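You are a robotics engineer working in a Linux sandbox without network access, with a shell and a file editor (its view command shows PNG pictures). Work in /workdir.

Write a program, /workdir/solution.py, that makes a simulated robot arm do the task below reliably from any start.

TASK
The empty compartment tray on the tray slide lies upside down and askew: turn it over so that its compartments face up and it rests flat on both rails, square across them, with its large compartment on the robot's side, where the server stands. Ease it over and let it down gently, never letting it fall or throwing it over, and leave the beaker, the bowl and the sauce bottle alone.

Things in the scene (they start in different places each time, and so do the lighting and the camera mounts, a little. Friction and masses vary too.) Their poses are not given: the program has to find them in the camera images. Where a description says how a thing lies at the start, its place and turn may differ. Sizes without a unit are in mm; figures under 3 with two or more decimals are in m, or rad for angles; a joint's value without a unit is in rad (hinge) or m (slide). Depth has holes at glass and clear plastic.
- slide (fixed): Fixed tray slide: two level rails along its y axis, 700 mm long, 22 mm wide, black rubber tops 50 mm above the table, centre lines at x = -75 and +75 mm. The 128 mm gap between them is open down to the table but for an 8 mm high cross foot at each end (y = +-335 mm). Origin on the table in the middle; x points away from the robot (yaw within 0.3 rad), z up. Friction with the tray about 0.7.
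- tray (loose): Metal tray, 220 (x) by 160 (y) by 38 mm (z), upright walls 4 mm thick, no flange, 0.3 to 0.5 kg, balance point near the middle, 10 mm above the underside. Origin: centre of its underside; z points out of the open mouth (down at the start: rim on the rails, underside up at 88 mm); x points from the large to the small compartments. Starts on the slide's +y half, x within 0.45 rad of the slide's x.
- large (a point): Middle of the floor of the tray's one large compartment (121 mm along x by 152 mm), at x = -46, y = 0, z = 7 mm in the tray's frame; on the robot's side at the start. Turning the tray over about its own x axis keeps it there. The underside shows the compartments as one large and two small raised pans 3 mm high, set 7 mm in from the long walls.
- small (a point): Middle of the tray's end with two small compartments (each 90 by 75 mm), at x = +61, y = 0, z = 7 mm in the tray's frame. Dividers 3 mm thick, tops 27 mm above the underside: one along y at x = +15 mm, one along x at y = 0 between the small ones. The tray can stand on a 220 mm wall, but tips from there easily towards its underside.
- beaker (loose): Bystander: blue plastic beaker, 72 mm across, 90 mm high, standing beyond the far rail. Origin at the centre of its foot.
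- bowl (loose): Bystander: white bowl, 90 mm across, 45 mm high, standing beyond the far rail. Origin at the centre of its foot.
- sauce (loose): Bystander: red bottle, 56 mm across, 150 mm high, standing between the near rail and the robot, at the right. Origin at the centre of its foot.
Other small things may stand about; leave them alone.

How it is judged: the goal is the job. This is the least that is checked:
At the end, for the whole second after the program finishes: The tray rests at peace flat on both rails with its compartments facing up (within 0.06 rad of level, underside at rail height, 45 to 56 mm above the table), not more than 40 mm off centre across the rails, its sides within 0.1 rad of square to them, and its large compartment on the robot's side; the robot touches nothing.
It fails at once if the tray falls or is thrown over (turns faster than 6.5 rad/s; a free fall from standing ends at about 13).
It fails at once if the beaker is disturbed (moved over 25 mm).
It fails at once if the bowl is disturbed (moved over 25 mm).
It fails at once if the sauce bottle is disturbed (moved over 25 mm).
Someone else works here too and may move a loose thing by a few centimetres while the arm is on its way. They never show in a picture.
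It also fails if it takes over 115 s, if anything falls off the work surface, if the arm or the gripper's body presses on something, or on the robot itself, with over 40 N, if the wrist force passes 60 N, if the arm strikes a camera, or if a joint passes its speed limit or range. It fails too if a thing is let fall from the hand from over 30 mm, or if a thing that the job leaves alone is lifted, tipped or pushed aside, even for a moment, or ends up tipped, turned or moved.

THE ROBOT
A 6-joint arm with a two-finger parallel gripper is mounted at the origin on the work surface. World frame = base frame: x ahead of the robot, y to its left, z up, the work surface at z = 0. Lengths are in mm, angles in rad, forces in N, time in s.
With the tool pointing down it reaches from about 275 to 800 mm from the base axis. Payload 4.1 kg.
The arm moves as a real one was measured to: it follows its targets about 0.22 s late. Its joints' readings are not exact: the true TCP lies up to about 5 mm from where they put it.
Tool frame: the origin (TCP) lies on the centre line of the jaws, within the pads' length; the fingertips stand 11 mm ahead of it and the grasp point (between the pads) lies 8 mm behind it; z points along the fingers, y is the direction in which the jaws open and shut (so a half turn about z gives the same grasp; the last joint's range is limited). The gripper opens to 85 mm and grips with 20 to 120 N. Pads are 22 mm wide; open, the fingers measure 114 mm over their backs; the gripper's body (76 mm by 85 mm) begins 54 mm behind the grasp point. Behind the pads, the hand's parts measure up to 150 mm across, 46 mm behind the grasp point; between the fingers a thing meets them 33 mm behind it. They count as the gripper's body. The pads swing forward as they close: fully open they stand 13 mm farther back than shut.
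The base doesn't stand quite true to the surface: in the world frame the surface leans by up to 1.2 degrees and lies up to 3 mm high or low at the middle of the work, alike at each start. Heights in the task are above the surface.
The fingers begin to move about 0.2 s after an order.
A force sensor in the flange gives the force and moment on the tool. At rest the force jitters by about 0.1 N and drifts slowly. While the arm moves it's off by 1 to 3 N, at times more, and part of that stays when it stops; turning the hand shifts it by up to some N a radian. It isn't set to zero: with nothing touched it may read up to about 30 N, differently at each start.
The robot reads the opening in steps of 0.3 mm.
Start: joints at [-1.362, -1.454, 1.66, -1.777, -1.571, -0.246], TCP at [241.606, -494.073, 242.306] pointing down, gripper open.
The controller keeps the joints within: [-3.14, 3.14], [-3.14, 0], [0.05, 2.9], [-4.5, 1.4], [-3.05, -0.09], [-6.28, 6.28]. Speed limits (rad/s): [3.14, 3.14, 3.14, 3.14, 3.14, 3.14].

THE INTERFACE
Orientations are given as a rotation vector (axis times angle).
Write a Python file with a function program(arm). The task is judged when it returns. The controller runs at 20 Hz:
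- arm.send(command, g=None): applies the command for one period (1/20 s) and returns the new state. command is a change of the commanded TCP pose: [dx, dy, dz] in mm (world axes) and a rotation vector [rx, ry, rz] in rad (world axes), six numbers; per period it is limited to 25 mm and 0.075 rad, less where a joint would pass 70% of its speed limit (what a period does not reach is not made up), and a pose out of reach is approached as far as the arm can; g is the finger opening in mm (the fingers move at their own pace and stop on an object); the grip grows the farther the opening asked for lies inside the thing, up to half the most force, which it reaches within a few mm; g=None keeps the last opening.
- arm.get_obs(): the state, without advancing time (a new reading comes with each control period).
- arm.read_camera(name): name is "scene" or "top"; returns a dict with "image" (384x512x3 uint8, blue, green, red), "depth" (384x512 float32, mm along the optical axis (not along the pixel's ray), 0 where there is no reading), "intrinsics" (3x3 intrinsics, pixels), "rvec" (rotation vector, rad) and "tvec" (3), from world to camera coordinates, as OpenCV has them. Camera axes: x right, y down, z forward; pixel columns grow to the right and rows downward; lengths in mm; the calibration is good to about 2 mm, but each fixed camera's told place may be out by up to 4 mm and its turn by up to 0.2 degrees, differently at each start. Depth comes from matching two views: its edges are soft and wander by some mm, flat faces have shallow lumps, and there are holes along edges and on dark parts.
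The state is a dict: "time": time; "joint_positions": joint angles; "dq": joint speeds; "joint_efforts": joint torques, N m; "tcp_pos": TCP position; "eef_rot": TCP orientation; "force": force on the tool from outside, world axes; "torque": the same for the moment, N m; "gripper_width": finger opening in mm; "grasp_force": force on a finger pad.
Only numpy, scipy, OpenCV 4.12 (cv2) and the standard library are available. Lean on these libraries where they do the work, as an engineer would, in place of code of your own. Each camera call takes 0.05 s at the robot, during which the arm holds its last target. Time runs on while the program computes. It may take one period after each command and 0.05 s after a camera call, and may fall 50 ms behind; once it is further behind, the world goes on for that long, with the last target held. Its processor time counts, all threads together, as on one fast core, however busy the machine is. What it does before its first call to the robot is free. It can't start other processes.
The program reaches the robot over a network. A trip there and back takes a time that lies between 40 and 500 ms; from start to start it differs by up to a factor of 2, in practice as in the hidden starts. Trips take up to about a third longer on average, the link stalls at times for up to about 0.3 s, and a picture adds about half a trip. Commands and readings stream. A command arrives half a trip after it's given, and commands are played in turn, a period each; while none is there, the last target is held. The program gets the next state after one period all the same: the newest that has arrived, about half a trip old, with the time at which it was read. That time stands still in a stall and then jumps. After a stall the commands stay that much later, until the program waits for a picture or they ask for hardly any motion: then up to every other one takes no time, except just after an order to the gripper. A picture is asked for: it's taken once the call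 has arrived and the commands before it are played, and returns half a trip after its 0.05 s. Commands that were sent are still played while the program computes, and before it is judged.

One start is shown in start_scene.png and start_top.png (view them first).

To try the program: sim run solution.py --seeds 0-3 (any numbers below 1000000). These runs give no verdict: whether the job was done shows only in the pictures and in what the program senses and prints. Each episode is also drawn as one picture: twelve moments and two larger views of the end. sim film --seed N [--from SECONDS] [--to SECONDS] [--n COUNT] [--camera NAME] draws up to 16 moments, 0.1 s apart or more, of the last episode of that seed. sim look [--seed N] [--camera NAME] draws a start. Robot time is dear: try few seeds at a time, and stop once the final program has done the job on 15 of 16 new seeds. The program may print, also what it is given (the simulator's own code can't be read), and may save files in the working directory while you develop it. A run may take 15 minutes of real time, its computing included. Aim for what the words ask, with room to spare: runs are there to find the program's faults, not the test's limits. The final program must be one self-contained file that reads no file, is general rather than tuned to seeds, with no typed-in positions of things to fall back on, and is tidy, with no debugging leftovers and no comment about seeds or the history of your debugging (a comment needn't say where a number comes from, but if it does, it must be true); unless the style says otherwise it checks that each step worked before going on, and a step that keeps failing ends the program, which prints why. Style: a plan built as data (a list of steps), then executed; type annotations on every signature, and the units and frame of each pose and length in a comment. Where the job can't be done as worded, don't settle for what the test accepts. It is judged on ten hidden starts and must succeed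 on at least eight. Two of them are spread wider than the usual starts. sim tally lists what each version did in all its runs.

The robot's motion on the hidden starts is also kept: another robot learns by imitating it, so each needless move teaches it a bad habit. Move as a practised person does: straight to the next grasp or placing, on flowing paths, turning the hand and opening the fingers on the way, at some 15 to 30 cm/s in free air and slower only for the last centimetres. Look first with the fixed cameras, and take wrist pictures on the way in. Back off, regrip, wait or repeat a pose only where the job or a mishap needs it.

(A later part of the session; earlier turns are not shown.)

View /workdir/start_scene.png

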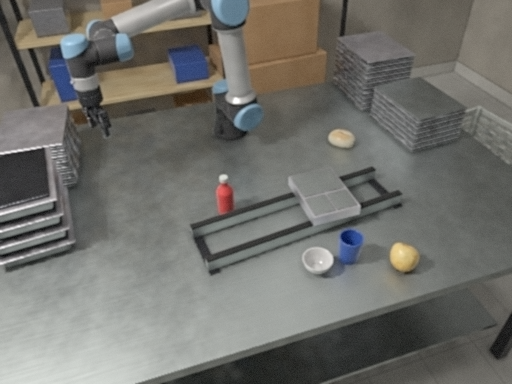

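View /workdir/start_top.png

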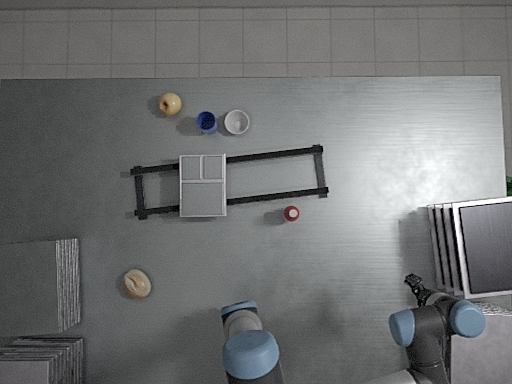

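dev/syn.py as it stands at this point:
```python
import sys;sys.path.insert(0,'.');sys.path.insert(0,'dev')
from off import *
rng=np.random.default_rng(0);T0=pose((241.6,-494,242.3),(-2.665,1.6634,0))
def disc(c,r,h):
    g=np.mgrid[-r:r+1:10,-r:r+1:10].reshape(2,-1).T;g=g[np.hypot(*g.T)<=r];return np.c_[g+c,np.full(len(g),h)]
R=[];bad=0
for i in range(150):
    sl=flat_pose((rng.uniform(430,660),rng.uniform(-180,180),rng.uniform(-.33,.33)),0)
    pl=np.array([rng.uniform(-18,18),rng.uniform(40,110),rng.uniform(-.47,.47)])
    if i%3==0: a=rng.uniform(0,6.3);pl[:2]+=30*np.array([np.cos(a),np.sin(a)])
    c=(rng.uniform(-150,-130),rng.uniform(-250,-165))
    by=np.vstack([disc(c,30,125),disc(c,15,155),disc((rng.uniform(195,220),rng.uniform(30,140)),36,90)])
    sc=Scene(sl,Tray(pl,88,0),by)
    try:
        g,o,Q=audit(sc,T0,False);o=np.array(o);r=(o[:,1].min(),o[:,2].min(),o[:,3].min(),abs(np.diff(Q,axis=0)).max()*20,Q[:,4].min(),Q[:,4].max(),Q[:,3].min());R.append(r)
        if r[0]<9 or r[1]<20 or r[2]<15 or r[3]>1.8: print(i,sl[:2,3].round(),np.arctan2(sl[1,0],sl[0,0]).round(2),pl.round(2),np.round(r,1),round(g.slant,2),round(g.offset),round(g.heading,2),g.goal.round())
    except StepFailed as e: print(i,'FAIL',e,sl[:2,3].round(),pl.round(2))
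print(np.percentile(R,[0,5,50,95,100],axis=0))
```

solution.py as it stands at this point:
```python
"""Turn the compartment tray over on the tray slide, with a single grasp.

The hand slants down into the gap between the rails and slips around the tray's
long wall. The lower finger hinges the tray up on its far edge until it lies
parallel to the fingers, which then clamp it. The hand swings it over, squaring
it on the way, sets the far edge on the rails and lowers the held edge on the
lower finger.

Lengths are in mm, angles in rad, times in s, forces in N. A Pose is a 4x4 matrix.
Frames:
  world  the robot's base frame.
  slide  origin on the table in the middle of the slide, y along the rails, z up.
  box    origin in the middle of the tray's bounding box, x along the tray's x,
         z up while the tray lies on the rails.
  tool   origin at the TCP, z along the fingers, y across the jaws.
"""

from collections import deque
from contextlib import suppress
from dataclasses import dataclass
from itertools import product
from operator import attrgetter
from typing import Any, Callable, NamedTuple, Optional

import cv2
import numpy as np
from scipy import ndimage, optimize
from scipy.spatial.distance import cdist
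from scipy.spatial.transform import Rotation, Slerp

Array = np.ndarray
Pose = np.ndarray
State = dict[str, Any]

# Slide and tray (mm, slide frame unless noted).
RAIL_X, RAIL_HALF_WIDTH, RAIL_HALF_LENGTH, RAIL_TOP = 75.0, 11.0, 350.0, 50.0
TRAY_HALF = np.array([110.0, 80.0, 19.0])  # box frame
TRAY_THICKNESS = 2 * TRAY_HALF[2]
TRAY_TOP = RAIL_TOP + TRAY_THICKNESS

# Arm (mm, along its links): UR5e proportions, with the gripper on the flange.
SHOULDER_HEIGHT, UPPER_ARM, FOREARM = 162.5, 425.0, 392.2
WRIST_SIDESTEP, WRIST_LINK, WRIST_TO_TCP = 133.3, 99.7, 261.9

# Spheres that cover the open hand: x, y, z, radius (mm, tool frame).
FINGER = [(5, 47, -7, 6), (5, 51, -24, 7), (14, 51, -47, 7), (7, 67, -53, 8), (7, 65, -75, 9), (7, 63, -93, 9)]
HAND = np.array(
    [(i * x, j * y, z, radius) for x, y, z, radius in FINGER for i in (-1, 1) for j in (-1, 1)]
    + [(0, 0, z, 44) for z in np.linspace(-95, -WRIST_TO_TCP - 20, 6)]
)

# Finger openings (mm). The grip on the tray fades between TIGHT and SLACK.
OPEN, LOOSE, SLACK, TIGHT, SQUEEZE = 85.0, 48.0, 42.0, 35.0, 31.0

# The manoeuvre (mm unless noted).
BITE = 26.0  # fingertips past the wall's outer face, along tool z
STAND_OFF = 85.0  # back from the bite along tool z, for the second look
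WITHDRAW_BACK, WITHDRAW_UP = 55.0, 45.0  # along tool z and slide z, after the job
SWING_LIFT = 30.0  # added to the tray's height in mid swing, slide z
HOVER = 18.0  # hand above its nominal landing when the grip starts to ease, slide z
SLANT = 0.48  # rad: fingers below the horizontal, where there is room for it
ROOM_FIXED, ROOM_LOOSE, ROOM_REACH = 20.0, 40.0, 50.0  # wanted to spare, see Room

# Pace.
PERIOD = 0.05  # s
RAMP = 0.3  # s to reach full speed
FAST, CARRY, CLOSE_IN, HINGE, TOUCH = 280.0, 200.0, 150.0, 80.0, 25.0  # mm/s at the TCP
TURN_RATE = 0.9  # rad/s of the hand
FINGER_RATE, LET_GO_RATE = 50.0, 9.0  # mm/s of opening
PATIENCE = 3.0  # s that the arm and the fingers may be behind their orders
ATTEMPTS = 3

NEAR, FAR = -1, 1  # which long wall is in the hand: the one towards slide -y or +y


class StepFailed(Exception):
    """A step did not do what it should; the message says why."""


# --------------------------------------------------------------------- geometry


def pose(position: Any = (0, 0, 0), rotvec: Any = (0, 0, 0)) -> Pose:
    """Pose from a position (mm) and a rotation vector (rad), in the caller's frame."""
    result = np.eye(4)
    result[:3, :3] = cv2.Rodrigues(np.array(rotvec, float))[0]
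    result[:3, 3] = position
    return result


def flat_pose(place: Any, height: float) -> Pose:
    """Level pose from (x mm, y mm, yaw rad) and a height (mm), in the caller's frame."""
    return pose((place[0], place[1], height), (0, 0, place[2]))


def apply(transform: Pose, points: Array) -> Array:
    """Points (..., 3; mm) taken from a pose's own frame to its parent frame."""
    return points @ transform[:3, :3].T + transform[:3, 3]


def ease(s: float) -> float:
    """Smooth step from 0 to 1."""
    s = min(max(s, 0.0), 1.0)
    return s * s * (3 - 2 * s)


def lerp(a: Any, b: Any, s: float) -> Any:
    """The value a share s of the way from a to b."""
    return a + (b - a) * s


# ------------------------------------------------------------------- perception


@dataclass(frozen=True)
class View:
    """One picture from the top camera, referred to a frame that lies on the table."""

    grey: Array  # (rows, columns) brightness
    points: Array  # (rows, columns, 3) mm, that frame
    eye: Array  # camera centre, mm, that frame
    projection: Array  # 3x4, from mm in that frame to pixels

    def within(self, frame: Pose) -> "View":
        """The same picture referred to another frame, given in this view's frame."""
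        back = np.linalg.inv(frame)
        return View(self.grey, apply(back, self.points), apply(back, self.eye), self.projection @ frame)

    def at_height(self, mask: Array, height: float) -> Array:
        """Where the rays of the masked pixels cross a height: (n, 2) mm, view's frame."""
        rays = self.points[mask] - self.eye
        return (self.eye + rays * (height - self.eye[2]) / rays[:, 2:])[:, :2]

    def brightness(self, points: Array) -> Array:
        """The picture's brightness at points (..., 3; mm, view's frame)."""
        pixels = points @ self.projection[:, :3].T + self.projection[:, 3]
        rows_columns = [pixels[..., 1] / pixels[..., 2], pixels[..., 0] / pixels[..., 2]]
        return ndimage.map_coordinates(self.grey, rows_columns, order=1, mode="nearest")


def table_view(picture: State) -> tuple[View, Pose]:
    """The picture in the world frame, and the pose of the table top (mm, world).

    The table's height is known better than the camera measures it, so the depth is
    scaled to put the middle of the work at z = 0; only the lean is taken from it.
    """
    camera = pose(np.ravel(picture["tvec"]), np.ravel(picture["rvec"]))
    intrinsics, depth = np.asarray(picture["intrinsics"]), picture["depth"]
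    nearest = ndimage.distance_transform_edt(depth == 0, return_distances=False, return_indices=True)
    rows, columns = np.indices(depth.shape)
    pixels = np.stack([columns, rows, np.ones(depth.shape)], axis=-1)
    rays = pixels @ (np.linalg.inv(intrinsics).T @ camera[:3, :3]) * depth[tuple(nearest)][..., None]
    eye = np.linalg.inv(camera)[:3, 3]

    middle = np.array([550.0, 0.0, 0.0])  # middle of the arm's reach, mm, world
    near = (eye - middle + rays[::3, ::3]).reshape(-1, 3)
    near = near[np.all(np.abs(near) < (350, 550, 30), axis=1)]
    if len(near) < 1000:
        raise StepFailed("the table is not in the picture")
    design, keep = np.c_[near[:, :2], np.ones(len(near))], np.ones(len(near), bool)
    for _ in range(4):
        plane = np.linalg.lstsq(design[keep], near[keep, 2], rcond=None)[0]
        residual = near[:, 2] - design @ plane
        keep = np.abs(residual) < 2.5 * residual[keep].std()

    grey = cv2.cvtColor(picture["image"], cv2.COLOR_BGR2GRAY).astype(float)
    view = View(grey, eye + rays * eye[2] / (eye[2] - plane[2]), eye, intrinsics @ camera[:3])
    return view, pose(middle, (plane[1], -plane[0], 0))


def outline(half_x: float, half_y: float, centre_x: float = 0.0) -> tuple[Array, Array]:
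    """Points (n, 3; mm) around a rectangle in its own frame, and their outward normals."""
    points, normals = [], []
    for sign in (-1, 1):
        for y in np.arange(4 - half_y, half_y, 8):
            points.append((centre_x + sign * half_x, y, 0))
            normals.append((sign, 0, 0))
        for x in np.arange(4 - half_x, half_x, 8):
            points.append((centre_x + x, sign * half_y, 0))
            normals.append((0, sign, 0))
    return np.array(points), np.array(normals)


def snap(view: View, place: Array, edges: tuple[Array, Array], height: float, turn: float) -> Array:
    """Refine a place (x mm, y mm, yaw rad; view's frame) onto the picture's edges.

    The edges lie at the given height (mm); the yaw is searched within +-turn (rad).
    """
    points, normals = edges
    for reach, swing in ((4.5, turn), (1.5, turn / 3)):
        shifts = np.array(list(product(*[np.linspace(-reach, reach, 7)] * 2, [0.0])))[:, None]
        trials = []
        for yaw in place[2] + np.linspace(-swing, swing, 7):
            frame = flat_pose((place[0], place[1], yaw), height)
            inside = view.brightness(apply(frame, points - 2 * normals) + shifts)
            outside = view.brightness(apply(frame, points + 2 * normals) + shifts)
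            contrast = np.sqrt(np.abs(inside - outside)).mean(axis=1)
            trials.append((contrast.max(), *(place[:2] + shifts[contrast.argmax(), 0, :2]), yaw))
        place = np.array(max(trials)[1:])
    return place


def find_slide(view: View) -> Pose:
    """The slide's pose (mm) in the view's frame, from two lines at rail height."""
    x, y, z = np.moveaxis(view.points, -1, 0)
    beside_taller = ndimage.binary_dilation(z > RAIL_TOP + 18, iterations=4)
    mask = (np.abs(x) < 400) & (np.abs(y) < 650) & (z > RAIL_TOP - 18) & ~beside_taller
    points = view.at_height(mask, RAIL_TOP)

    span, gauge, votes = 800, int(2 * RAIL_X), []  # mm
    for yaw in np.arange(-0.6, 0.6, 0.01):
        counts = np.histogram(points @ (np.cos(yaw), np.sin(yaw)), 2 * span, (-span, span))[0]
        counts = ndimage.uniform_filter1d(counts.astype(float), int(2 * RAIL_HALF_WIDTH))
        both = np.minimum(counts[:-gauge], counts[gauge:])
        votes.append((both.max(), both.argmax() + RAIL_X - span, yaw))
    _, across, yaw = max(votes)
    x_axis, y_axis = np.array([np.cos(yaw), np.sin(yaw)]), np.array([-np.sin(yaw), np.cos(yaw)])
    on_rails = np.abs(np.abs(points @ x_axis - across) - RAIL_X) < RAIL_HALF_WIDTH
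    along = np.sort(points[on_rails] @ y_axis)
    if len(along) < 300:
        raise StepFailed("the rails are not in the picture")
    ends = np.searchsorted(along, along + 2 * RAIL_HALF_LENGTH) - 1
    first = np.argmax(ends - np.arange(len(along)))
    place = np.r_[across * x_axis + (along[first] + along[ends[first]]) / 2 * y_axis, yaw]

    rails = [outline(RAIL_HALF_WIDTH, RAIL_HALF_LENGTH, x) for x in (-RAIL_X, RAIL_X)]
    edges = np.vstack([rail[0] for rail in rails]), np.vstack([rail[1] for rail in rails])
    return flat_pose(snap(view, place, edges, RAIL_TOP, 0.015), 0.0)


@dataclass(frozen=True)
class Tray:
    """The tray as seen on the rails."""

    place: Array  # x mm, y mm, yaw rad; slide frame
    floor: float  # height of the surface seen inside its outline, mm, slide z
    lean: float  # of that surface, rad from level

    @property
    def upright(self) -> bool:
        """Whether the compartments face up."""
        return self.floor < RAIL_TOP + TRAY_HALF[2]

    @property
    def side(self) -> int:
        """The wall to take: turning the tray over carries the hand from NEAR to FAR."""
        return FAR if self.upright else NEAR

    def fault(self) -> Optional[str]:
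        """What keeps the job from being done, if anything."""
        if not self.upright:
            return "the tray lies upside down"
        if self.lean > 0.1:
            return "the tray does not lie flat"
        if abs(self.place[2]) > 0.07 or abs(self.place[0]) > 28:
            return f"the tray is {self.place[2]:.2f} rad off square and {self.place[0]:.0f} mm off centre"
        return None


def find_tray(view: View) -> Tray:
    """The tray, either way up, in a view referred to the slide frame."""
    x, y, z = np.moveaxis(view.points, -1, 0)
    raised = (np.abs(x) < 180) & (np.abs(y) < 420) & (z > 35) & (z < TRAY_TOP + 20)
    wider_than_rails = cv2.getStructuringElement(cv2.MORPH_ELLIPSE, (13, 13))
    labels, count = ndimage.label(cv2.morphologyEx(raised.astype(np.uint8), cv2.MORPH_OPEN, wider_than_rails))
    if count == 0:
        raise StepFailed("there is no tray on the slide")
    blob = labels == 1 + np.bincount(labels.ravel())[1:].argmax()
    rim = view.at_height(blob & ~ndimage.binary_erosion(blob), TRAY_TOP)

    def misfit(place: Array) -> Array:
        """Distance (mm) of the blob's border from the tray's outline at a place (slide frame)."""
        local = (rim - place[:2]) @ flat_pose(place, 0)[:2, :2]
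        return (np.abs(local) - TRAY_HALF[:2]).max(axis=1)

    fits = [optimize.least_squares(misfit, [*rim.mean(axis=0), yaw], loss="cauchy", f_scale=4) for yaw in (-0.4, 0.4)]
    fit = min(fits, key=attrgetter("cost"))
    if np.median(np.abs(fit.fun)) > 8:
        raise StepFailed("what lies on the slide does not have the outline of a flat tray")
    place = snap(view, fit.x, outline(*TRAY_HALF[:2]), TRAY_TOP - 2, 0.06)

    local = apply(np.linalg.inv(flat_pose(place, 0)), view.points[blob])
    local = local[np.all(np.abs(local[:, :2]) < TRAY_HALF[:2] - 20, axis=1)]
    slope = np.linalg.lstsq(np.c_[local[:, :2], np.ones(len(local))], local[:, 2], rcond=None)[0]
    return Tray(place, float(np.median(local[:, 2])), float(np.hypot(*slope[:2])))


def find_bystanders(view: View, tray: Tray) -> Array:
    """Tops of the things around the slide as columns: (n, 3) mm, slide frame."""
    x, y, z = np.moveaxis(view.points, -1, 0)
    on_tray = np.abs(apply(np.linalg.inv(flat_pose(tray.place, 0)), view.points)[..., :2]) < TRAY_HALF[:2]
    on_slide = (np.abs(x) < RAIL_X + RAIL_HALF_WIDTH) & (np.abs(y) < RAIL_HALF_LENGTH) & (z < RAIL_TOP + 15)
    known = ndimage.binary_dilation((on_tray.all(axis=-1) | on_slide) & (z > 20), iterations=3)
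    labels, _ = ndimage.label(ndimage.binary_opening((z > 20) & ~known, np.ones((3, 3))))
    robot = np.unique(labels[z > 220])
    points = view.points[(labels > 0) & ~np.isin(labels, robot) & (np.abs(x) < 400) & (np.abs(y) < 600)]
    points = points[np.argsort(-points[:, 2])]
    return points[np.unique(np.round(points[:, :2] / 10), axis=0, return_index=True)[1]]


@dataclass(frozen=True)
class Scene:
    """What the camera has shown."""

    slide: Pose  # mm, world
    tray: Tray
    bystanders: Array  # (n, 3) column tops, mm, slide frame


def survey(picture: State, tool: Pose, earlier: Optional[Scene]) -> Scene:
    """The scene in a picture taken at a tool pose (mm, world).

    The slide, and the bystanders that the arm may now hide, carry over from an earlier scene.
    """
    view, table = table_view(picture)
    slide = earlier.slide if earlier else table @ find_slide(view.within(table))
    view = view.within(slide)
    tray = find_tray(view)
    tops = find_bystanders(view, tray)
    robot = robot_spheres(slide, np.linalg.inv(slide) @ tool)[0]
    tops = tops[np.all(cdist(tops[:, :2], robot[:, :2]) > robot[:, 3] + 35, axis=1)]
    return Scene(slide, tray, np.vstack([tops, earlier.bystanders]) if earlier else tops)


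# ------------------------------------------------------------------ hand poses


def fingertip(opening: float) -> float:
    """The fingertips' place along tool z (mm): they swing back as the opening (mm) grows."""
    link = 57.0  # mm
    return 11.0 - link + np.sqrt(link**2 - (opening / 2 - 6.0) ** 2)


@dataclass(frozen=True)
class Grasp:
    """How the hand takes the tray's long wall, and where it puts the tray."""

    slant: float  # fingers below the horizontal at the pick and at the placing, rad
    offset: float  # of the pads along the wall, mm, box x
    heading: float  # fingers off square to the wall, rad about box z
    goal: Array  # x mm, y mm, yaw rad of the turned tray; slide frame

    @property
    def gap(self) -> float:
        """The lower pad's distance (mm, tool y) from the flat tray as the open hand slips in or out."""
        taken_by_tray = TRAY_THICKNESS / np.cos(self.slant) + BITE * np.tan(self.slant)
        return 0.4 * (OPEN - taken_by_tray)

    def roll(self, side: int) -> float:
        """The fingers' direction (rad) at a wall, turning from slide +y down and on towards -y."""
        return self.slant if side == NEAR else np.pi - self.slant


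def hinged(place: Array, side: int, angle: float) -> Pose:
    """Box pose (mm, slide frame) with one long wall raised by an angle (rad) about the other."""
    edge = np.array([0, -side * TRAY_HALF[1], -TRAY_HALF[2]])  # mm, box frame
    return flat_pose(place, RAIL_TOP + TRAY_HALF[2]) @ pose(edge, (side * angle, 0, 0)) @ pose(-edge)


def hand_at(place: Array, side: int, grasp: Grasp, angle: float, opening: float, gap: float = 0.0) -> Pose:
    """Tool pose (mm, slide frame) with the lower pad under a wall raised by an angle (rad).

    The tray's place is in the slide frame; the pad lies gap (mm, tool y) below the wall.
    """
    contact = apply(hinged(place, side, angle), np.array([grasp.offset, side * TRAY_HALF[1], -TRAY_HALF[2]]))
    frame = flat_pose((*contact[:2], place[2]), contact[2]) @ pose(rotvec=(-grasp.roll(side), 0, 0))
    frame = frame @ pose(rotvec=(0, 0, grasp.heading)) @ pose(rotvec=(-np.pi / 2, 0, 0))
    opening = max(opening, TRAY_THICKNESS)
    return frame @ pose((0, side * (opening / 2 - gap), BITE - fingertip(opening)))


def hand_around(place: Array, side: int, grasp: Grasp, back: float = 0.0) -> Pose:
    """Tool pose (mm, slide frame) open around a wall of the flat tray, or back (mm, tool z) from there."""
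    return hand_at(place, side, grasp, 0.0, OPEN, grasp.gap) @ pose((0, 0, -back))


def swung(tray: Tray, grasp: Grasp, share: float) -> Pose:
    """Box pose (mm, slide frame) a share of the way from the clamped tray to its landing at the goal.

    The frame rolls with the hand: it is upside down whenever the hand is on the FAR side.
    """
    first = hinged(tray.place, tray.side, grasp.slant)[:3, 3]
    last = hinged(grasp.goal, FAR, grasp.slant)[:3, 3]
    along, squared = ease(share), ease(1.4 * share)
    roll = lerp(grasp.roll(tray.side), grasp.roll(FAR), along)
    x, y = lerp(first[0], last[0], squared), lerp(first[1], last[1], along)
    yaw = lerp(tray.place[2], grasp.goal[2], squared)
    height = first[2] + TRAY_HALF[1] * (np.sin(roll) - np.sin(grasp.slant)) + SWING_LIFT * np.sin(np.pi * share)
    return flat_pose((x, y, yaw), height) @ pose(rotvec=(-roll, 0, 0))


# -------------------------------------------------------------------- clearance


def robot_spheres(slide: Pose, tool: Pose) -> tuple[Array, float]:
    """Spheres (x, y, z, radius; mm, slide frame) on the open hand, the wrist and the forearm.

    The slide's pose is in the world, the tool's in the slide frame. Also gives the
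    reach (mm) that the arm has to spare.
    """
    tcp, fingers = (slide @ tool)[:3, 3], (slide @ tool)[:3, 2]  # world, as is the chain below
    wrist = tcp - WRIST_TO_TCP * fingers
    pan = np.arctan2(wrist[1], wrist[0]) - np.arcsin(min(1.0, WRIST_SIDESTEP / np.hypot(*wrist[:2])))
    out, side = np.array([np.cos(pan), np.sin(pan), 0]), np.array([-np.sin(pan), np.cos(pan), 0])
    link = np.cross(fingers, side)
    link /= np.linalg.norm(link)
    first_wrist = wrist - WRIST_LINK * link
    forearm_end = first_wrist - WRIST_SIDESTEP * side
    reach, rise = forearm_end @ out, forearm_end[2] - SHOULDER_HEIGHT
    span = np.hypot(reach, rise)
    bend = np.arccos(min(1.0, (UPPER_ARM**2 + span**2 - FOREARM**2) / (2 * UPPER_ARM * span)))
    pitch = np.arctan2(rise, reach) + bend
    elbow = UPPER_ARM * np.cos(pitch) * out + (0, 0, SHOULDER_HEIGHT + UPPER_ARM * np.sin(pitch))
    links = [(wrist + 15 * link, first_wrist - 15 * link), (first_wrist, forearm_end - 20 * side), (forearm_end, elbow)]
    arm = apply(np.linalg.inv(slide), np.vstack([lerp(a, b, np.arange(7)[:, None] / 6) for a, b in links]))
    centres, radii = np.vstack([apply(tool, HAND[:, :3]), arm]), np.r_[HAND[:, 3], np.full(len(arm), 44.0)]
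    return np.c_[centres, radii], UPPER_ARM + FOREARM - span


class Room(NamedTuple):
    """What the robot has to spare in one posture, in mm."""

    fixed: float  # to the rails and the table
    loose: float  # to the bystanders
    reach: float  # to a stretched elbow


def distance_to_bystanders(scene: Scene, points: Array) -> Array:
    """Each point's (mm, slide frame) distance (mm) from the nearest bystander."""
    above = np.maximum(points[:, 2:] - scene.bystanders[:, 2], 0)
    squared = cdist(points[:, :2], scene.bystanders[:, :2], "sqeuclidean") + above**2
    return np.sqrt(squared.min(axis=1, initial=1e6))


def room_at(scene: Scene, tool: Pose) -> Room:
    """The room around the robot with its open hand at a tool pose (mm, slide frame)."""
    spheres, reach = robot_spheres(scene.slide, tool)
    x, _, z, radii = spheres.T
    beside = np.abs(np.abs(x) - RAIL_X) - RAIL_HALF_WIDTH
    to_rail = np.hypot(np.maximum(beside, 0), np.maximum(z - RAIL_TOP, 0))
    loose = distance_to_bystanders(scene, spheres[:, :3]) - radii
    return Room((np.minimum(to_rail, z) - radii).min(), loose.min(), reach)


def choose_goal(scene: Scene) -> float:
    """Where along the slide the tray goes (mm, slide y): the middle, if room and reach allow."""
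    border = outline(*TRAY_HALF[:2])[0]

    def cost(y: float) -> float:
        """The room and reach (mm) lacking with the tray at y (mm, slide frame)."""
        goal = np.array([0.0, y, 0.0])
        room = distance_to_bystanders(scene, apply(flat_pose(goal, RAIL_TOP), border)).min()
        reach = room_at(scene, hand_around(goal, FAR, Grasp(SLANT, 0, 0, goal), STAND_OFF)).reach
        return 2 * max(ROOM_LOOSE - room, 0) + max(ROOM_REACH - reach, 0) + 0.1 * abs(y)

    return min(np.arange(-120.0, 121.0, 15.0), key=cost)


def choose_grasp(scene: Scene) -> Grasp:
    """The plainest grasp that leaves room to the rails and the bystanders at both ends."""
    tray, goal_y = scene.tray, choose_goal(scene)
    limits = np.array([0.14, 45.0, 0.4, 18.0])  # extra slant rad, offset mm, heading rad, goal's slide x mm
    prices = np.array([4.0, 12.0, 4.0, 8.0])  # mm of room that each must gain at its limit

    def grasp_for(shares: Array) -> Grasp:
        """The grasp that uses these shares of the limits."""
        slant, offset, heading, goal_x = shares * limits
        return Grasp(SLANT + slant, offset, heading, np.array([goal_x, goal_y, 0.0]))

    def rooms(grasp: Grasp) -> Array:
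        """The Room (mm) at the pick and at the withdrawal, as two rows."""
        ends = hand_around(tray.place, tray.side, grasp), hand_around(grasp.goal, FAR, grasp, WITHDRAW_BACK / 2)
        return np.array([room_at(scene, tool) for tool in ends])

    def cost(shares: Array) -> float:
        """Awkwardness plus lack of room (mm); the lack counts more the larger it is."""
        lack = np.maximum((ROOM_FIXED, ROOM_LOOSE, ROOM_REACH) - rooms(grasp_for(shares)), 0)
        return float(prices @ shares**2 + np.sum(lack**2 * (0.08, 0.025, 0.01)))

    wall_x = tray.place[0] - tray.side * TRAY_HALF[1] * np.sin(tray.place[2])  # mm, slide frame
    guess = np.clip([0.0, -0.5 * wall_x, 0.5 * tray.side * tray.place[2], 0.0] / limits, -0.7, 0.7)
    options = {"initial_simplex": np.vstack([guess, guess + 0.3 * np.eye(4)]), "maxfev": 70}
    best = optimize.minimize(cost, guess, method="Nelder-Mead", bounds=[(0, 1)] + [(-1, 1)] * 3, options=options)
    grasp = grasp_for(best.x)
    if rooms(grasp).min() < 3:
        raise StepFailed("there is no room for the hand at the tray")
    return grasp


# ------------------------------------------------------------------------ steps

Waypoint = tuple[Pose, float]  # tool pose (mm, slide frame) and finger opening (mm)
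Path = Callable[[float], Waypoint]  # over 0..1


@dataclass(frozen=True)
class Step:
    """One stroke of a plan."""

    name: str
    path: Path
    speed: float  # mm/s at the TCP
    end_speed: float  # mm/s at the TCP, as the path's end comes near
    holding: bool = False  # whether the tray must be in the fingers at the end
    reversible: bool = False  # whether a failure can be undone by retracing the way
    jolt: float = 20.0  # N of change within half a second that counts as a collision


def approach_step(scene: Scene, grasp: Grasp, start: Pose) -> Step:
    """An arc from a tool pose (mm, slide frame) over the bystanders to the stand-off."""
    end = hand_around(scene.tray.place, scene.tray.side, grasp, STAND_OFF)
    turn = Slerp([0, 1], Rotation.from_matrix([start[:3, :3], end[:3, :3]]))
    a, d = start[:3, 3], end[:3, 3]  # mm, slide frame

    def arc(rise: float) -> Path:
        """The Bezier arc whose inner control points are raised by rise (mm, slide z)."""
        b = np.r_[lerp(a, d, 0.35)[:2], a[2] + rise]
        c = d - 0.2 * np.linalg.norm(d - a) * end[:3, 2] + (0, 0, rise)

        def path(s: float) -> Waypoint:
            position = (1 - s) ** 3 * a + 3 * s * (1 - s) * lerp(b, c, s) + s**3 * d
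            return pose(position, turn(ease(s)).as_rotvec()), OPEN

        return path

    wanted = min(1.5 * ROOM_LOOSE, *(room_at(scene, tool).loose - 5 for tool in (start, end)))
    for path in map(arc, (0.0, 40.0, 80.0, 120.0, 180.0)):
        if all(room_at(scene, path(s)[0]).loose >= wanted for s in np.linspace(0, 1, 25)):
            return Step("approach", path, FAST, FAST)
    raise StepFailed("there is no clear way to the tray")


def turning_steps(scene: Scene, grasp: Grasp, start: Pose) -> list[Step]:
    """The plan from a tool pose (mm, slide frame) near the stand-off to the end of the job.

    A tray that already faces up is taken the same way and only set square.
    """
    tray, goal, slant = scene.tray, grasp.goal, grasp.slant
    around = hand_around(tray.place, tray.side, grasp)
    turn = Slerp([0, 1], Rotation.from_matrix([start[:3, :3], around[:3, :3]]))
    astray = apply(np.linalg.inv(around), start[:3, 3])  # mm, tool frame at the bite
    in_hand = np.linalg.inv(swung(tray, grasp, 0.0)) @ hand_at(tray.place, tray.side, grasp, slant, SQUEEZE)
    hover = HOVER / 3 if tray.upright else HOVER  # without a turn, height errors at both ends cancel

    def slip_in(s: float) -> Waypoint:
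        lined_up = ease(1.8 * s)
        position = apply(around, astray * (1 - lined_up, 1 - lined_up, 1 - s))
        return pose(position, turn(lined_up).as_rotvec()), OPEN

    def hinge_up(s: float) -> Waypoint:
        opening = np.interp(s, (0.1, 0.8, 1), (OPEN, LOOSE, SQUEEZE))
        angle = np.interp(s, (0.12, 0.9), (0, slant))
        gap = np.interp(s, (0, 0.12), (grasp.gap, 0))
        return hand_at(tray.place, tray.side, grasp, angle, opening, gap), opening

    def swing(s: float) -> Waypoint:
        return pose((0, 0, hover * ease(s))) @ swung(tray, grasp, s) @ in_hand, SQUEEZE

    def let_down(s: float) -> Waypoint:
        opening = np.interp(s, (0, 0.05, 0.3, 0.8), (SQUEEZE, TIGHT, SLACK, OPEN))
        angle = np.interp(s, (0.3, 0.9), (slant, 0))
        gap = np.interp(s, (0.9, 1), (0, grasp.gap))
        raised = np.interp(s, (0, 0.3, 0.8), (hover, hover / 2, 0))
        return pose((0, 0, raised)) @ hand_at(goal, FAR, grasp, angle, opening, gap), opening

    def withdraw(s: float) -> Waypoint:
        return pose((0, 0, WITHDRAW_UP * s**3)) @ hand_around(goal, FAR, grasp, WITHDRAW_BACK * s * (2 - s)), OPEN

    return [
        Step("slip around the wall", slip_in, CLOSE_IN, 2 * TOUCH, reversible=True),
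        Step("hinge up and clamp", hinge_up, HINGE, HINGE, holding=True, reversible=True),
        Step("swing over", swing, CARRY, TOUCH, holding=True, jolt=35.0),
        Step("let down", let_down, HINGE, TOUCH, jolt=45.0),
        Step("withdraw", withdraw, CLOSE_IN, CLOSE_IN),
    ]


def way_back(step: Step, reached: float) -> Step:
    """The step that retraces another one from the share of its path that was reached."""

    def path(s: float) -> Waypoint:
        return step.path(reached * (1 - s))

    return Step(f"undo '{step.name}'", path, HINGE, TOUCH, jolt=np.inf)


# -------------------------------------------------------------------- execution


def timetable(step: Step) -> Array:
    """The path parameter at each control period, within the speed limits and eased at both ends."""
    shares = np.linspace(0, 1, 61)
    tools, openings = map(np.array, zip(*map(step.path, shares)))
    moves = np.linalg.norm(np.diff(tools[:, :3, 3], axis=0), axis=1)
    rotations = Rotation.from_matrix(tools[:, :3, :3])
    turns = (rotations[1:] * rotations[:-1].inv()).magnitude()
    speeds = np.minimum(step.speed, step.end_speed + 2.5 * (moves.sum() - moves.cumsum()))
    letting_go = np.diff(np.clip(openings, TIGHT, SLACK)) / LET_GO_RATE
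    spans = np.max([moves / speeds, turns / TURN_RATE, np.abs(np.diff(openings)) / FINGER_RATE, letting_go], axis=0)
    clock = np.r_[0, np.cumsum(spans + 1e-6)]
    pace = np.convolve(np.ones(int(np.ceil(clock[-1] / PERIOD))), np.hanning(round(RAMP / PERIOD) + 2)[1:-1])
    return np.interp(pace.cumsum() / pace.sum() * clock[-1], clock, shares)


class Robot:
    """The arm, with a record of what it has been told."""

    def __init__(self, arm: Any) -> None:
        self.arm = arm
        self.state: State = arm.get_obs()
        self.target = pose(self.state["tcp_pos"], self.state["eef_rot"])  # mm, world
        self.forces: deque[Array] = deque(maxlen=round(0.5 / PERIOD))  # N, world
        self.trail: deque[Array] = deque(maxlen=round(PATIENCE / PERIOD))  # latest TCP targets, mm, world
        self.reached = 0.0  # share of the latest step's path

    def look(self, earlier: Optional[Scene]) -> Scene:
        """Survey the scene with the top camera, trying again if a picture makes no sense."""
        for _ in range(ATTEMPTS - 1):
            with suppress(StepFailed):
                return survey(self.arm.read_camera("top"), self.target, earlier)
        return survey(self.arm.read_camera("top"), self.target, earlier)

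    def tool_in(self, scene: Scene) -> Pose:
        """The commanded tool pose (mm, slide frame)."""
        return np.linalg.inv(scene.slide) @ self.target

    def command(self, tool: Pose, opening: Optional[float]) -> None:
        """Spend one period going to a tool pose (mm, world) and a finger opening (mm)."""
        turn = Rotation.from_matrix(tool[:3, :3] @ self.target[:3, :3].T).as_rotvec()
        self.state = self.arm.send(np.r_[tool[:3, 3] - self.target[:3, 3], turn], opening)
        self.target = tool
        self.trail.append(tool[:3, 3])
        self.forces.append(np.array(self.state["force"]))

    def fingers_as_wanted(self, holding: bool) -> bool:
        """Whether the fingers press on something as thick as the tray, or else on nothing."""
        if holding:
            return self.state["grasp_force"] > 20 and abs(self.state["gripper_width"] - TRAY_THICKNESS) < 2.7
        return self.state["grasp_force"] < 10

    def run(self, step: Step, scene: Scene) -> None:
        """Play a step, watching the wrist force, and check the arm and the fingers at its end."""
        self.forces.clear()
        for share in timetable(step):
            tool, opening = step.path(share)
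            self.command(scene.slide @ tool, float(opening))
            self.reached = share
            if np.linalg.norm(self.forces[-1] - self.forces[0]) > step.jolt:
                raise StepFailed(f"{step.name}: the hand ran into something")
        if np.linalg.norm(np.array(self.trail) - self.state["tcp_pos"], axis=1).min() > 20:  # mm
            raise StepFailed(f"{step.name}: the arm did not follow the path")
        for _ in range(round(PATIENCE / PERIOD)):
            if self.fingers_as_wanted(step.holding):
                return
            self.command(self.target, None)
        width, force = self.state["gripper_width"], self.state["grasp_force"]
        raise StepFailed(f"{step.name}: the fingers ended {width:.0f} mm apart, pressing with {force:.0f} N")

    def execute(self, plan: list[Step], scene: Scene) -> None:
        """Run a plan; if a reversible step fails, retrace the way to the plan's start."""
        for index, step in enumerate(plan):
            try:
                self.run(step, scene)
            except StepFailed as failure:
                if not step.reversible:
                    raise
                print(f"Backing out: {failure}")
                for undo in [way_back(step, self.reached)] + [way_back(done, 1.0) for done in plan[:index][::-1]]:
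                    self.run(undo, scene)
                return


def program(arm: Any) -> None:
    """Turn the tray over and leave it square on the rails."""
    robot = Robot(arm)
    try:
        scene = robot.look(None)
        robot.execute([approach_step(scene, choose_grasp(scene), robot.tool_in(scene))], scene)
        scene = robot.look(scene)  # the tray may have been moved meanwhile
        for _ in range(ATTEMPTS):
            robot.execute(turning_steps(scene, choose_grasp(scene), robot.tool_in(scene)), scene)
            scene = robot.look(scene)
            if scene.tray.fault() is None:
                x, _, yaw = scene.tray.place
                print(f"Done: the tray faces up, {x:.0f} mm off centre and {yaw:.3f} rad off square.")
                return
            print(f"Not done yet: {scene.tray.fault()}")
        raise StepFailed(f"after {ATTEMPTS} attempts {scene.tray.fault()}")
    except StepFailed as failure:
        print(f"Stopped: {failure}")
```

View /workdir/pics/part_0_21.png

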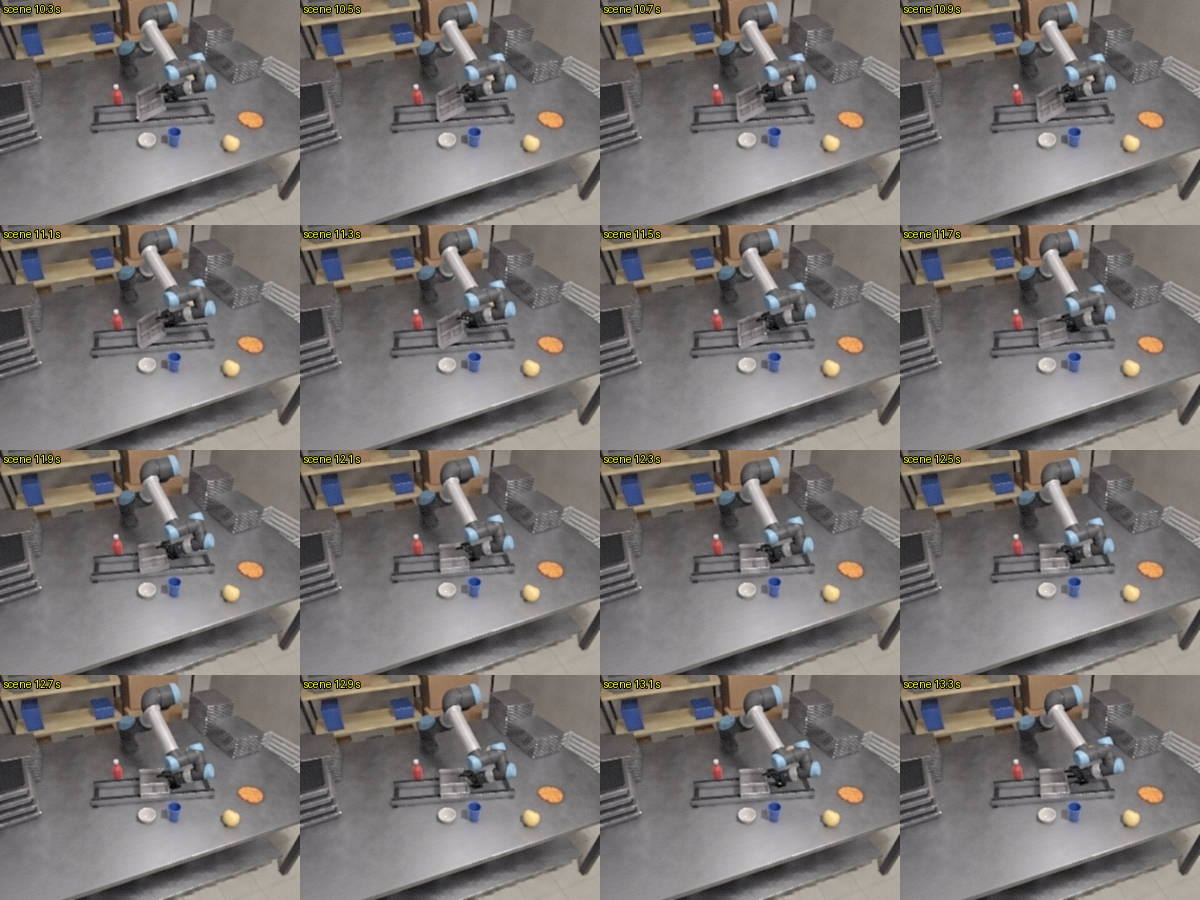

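```bash
cd /workdir; python3 - <<'E'
s=open('solution.py').read()
def rep(a,b):
    global s
    assert a in s,a
    s=s.replace(a,b)
rep('''        """The Room (mm) at the pick and at the withdrawal, as two rows."""
        ends = hand_around(tray.place, tray.side, grasp), hand_around(grasp.goal, FAR, grasp, WITHDRAW_BACK / 2)
        return np.array([room_at(scene, tool) for tool in ends])''','''        """The Room (mm) at the stand-off, at the bite and on withdrawing, a row each."""
        tools = [hand_around(tray.place, tray.side, grasp, back) for back in (STAND_OFF, 0.0)]
        tools.append(hand_around(grasp.goal, FAR, grasp, WITHDRAW_BACK / 2))
        return np.array([room_at(scene, tool) for tool in tools])''')
rep('''        scene = robot.look(None)
        robot.execute([approach_step(scene, choose_grasp(scene), robot.tool_in(scene))], scene)
        scene = robot.look(scene)  # the tray may have been moved meanwhile
''','''        first = robot.look(None)
        robot.execute([approach_step(first, choose_grasp(first), robot.tool_in(first))], first)
        scene = robot.look(first)
        moved = np.linalg.norm(scene.tray.place[:2] - first.tray.place[:2])  # mm, slide frame
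        if moved > 8:
            print(f"The tray has been moved by {moved:.0f} mm; taking it where it is now.")
''')
open('solution.py','w').write(s)
E
OMP_NUM_THREADS=1 python3 dev/syn.py 2>&1 | tail -12;  sed -i 's/rng.uniform(40,110)/rng.uniform(90,190)/' dev/syn.py; OMP_NUM_THREADS=1 python3 dev/syn.py 2>&1 | tail -12
```

```text
98 [ 472. -153.] 0.28 [-12.65  46.64   0.44] [ 17.   59.  101.    1.8  -2.4  -1.2  -4. ] 0.49 -12 -0.21 [-0.  0.  0.]
[[ 10.     34.     17.      0.786  -2.666  -1.233  -3.977]
 [ 11.45   37.45   44.35    0.806  -2.66   -1.006  -2.917]
 [ 18.     60.5   176.5     0.899  -2.577  -0.713  -2.05 ]
 [ 20.     84.1   265.      1.141  -2.27   -0.525  -1.777]
 [ 20.    103.    265.      1.819  -2.079  -0.494  -1.776]]
15 [592. 160.] -0.25 [-14.09 108.56  -0.11] [20.  38.  14.   0.9 -2.2 -0.5 -2.2] 0.52 1 0.26 [ -1. -15.   0.]
98 [ 472. -153.] 0.28 [-12.65  99.48   0.44] [ 17.   66.  138.    1.8  -2.4  -1.2  -4. ] 0.49 -12 -0.21 [-0.  0.  0.]
103 [644. 108.] -0.07 [ 12.9  135.71  -0.35] [20.  36.  14.   0.8 -2.3 -0.6 -2. ] 0.57 -1 0.35 [-1.  0.  0.]
[[ 10.     34.     14.      0.801  -2.666  -1.21   -3.977]
 [ 11.45   37.     37.8     0.812  -2.66   -0.957  -2.917]
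 [ 18.     60.    180.      0.9    -2.576  -0.654  -2.09 ]
 [ 20.     78.55  265.      1.128  -2.24   -0.503  -1.777]
 [ 20.     90.    265.      1.84   -2.026  -0.482  -1.776]]
```

```bash
cd /workdir; sim run solution.py --seeds 1000-1007 | tee data/f1.txt | grep -v drawn
cat > dev/ends.py <<'E'
import sys,re,cv2,numpy as np
fs=re.findall(r'picture: (\S+)',open(sys.argv[1]).read());ims=[]
for f in fs:
    im=cv2.imread(f);a=cv2.resize(im[50:200,50:270],(440,300));b=im[780:1080,100:480];c=im[780:1080,720:1120]
    ims.append(cv2.resize(np.hstack([a,b,c]),None,fx=.8,fy=.8))
cv2.imwrite('pics/ends.png',np.vstack([np.hstack(ims[i:i+2]) for i in range(0,len(ims),2)]))
E
python3 dev/ends.py data/f1.txt
```

View /workdir/pics/ends.png

```text
seed 1000: ran (15.99 s, 0.45 s of it while the program computed)
  peaks (forces smoothed over 0.04 s; joint_speed as a share of its limit): {'wrist_N': 5.41, 'joint_speed': 0.29}
  printed:
    Done: the tray faces up, -2 mm off centre and -0.007 rad off square.
seed 1001: ran (15.87 s, 0.33 s of it while the program computed)
  peaks (forces smoothed over 0.04 s; joint_speed as a share of its limit): {'wrist_N': 5.91, 'joint_speed': 0.27}
  printed:
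    Done: the tray faces up, -9 mm off centre and -0.027 rad off square.
seed 1002: ran (14.38 s, 0.23 s of it while the program computed)
  peaks (forces smoothed over 0.04 s; joint_speed as a share of its limit): {'wrist_N': 5.71, 'joint_speed': 0.26}
  printed:
    Done: the tray faces up, -5 mm off centre and -0.016 rad off square.
seed 1003: ran (15.41 s, 0.35 s of it while the program computed)
  peaks (forces smoothed over 0.04 s; joint_speed as a share of its limit): {'wrist_N': 5.19, 'joint_speed': 0.28}
  printed:
    Done: the tray faces up, -3 mm off centre and -0.027 rad off square.
seed 1004: ran (16.08 s, 0.47 s of it while the program computed)
  peaks (forces smoothed over 0.04 s; joint_speed as a share of its limit): {'wrist_N': 5.67, 'joint_speed': 0.28}
  printed:
    Done: the tray faces up, -0 mm off centre and -0.014 rad off square.
seed 1005: ran (15.28 s, 0.42 s of it while the program computed)
  peaks (forces smoothed over 0.04 s; joint_speed as a share of its limit): {'wrist_N': 4.51, 'joint_speed': 0.28}
  printed:
    Done: the tray faces up, -2 mm off centre and -0.007 rad off square.
seed 1006: ran (14.99 s, 0.3 s of it while the program computed)
  peaks (forces smoothed over 0.04 s; joint_speed as a share of its limit): {'wrist_N': 5.92, 'joint_speed': 0.28}
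  printed:
    Done: the tray faces up, 1 mm off centre and -0.021 rad off square.
seed 1007: ran (15.42 s, 0.42 s of it while the program computed)
  peaks (forces smoothed over 0.04 s; joint_speed as a share of its limit): {'wrist_N': 4.55, 'joint_speed': 0.25}
  printed:
    Done: the tray faces up, -2 mm off centre and 0.006 rad off square.
8 run
```

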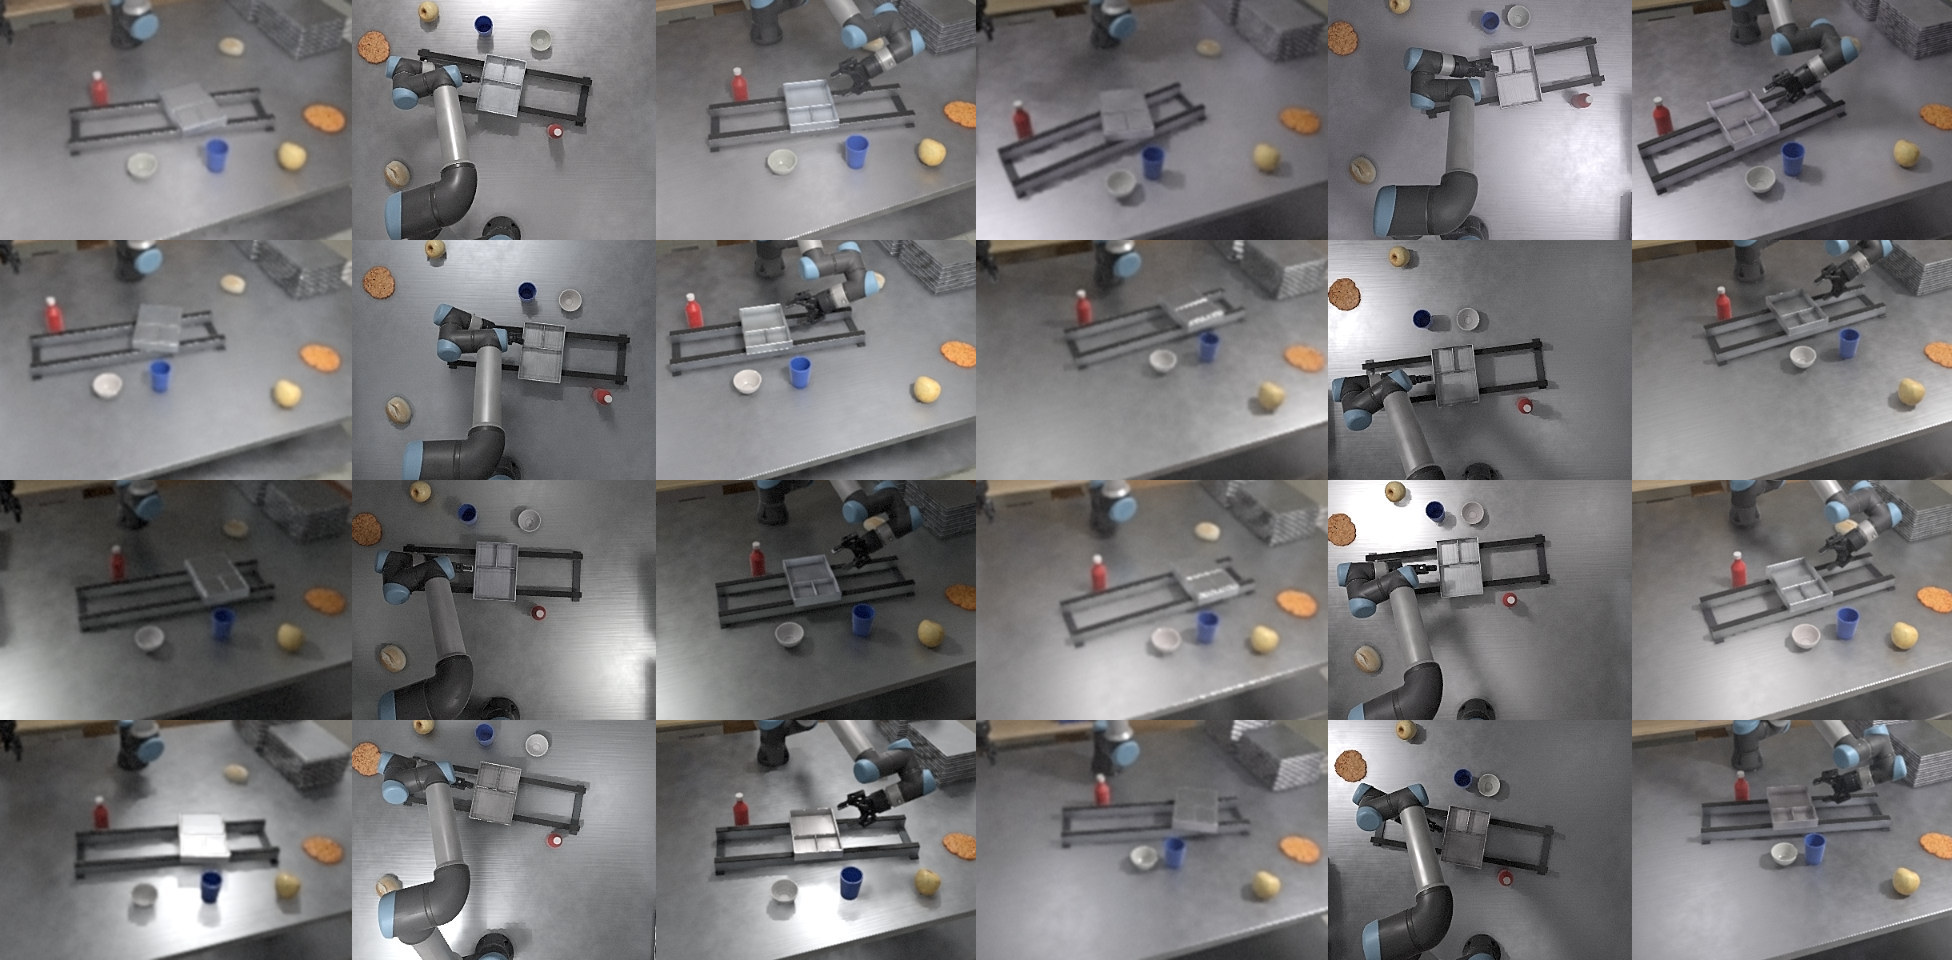

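```bash
cd /workdir; sim run solution.py --seeds 52000-52007 | tee data/f2.txt | grep -v drawn; python3 dev/ends.py data/f2.txt; sim tally
```

View /workdir/pics/ends.png

```text
seed 52000: ran (14.95 s, 0.29 s of it while the program computed)
  peaks (forces smoothed over 0.04 s; joint_speed as a share of its limit): {'wrist_N': 5.75, 'joint_speed': 0.29}
  printed:
    Done: the tray faces up, -2 mm off centre and -0.015 rad off square.
seed 52001: ran (15.47 s, 0.58 s of it while the program computed)
  peaks (forces smoothed over 0.04 s; joint_speed as a share of its limit): {'wrist_N': 5.44, 'joint_speed': 0.28}
  printed:
    Done: the tray faces up, -2 mm off centre and -0.003 rad off square.
seed 52002: ran (15.56 s, 0.23 s of it while the program computed)
  peaks (forces smoothed over 0.04 s; joint_speed as a share of its limit): {'wrist_N': 4.87, 'joint_speed': 0.28}
  printed:
    Done: the tray faces up, 0 mm off centre and -0.003 rad off square.
seed 52003: ran (15.65 s, 0.56 s of it while the program computed)
  peaks (forces smoothed over 0.04 s; joint_speed as a share of its limit): {'wrist_N': 6.0, 'joint_speed': 0.29}
  printed:
    Done: the tray faces up, -0 mm off centre and -0.030 rad off square.
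seed 52004: ran (15.52 s, 0.35 s of it while the program computed)
  peaks (forces smoothed over 0.04 s; joint_speed as a share of its limit): {'wrist_N': 6.01, 'joint_speed': 0.28}
  printed:
    Done: the tray faces up, 1 mm off centre and -0.005 rad off square.
seed 52005: ran (15.17 s, 0.26 s of it while the program computed)
  peaks (forces smoothed over 0.04 s; joint_speed as a share of its limit): {'wrist_N': 5.63, 'joint_speed': 0.29}
  printed:
    Done: the tray faces up, -1 mm off centre and -0.037 rad off square.
seed 52006: ran (14.9 s, 0.36 s of it while the program computed)
  peaks (forces smoothed over 0.04 s; joint_speed as a share of its limit): {'wrist_N': 5.66, 'joint_speed': 0.33}
  printed:
    Done: the tray faces up, 7 mm off centre and -0.013 rad off square.
seed 52007: ran (15.12 s, 0.24 s of it while the program computed)
  peaks (forces smoothed over 0.04 s; joint_speed as a share of its limit): {'wrist_N': 4.97, 'joint_speed': 0.29}
  printed:
    Done: the tray faces up, -2 mm off centre and -0.006 rad off square.
8 run
version 1, dev/capture.py: 10 runs, on seeds 0-9; peak wrist force 0 N, highest fall 0 mm, largest shift of a thing to be left alone 0 mm
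version 2, dev/try.py: 1 runs, on seeds 6; peak wrist force 31 N, highest fall 0 mm, largest shift of a thing to be left alone 0 mm
version 3, dev/try.py: 1 runs, on seeds 6; peak wrist force 4 N, highest fall 0 mm, largest shift of a thing to be left alone 0 mm
version 4, dev/try.py: 4 runs, on seeds 3-5,9; peak wrist force 18 N, highest fall 0 mm, largest shift of a thing to be left alone 0 mm
version 5, dev/try.py: 4 runs, on seeds 4-7; peak wrist force 6 N, highest fall 0 mm, largest shift of a thing to be left alone 0 mm
version 6, dev/try.py: 1 runs, on seeds 0; peak wrist force 5 N, highest fall 0 mm, largest shift of a thing to be left alone 0 mm
version 7, dev/try.py: 2 runs, on seeds 2,9; peak wrist force 6 N, highest fall 0 mm, largest shift of a thing to be left alone 0 mm
version 8, dev/try.py: 6 runs, on seeds 20-25; peak wrist force 6 N, highest fall 0 mm, largest shift of a thing to be left alone 0 mm
version 9, solution.py as it stands: 16 runs, on seeds 1000-1007,52000-52007; peak wrist force 6 N, highest fall 0 mm, largest shift of a thing to be left alone 0 mm
```

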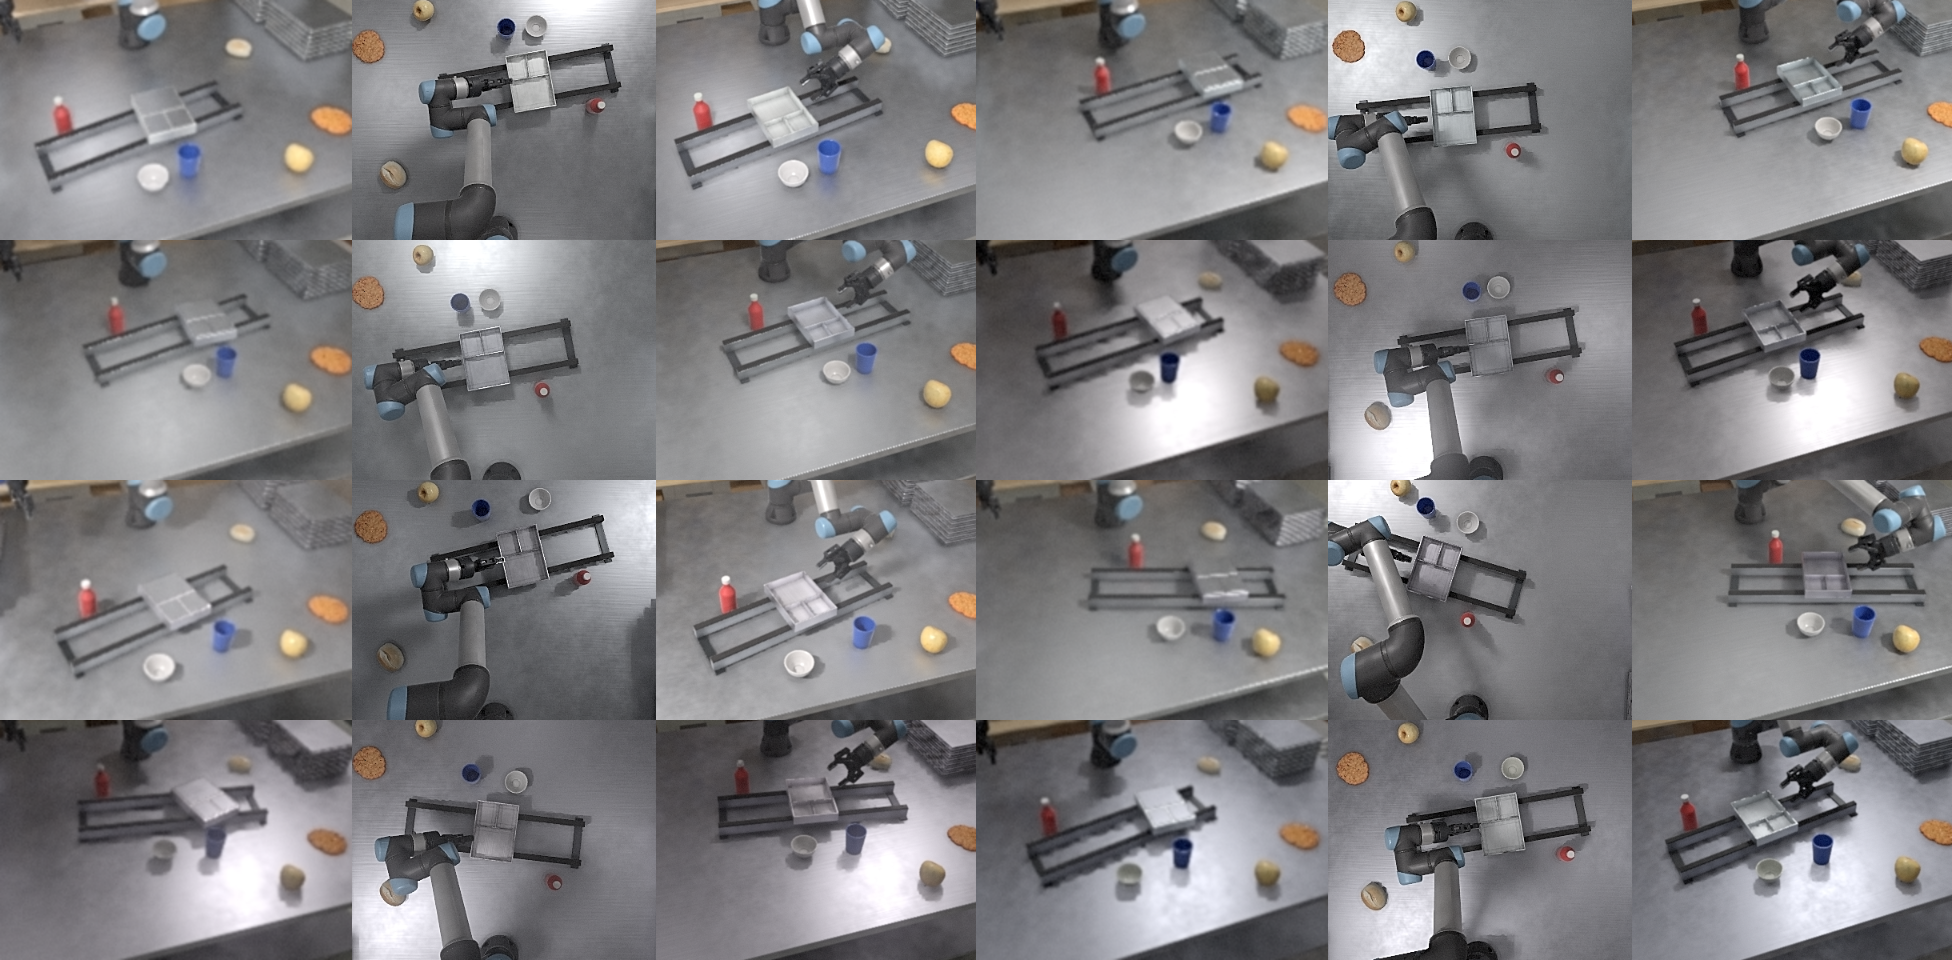

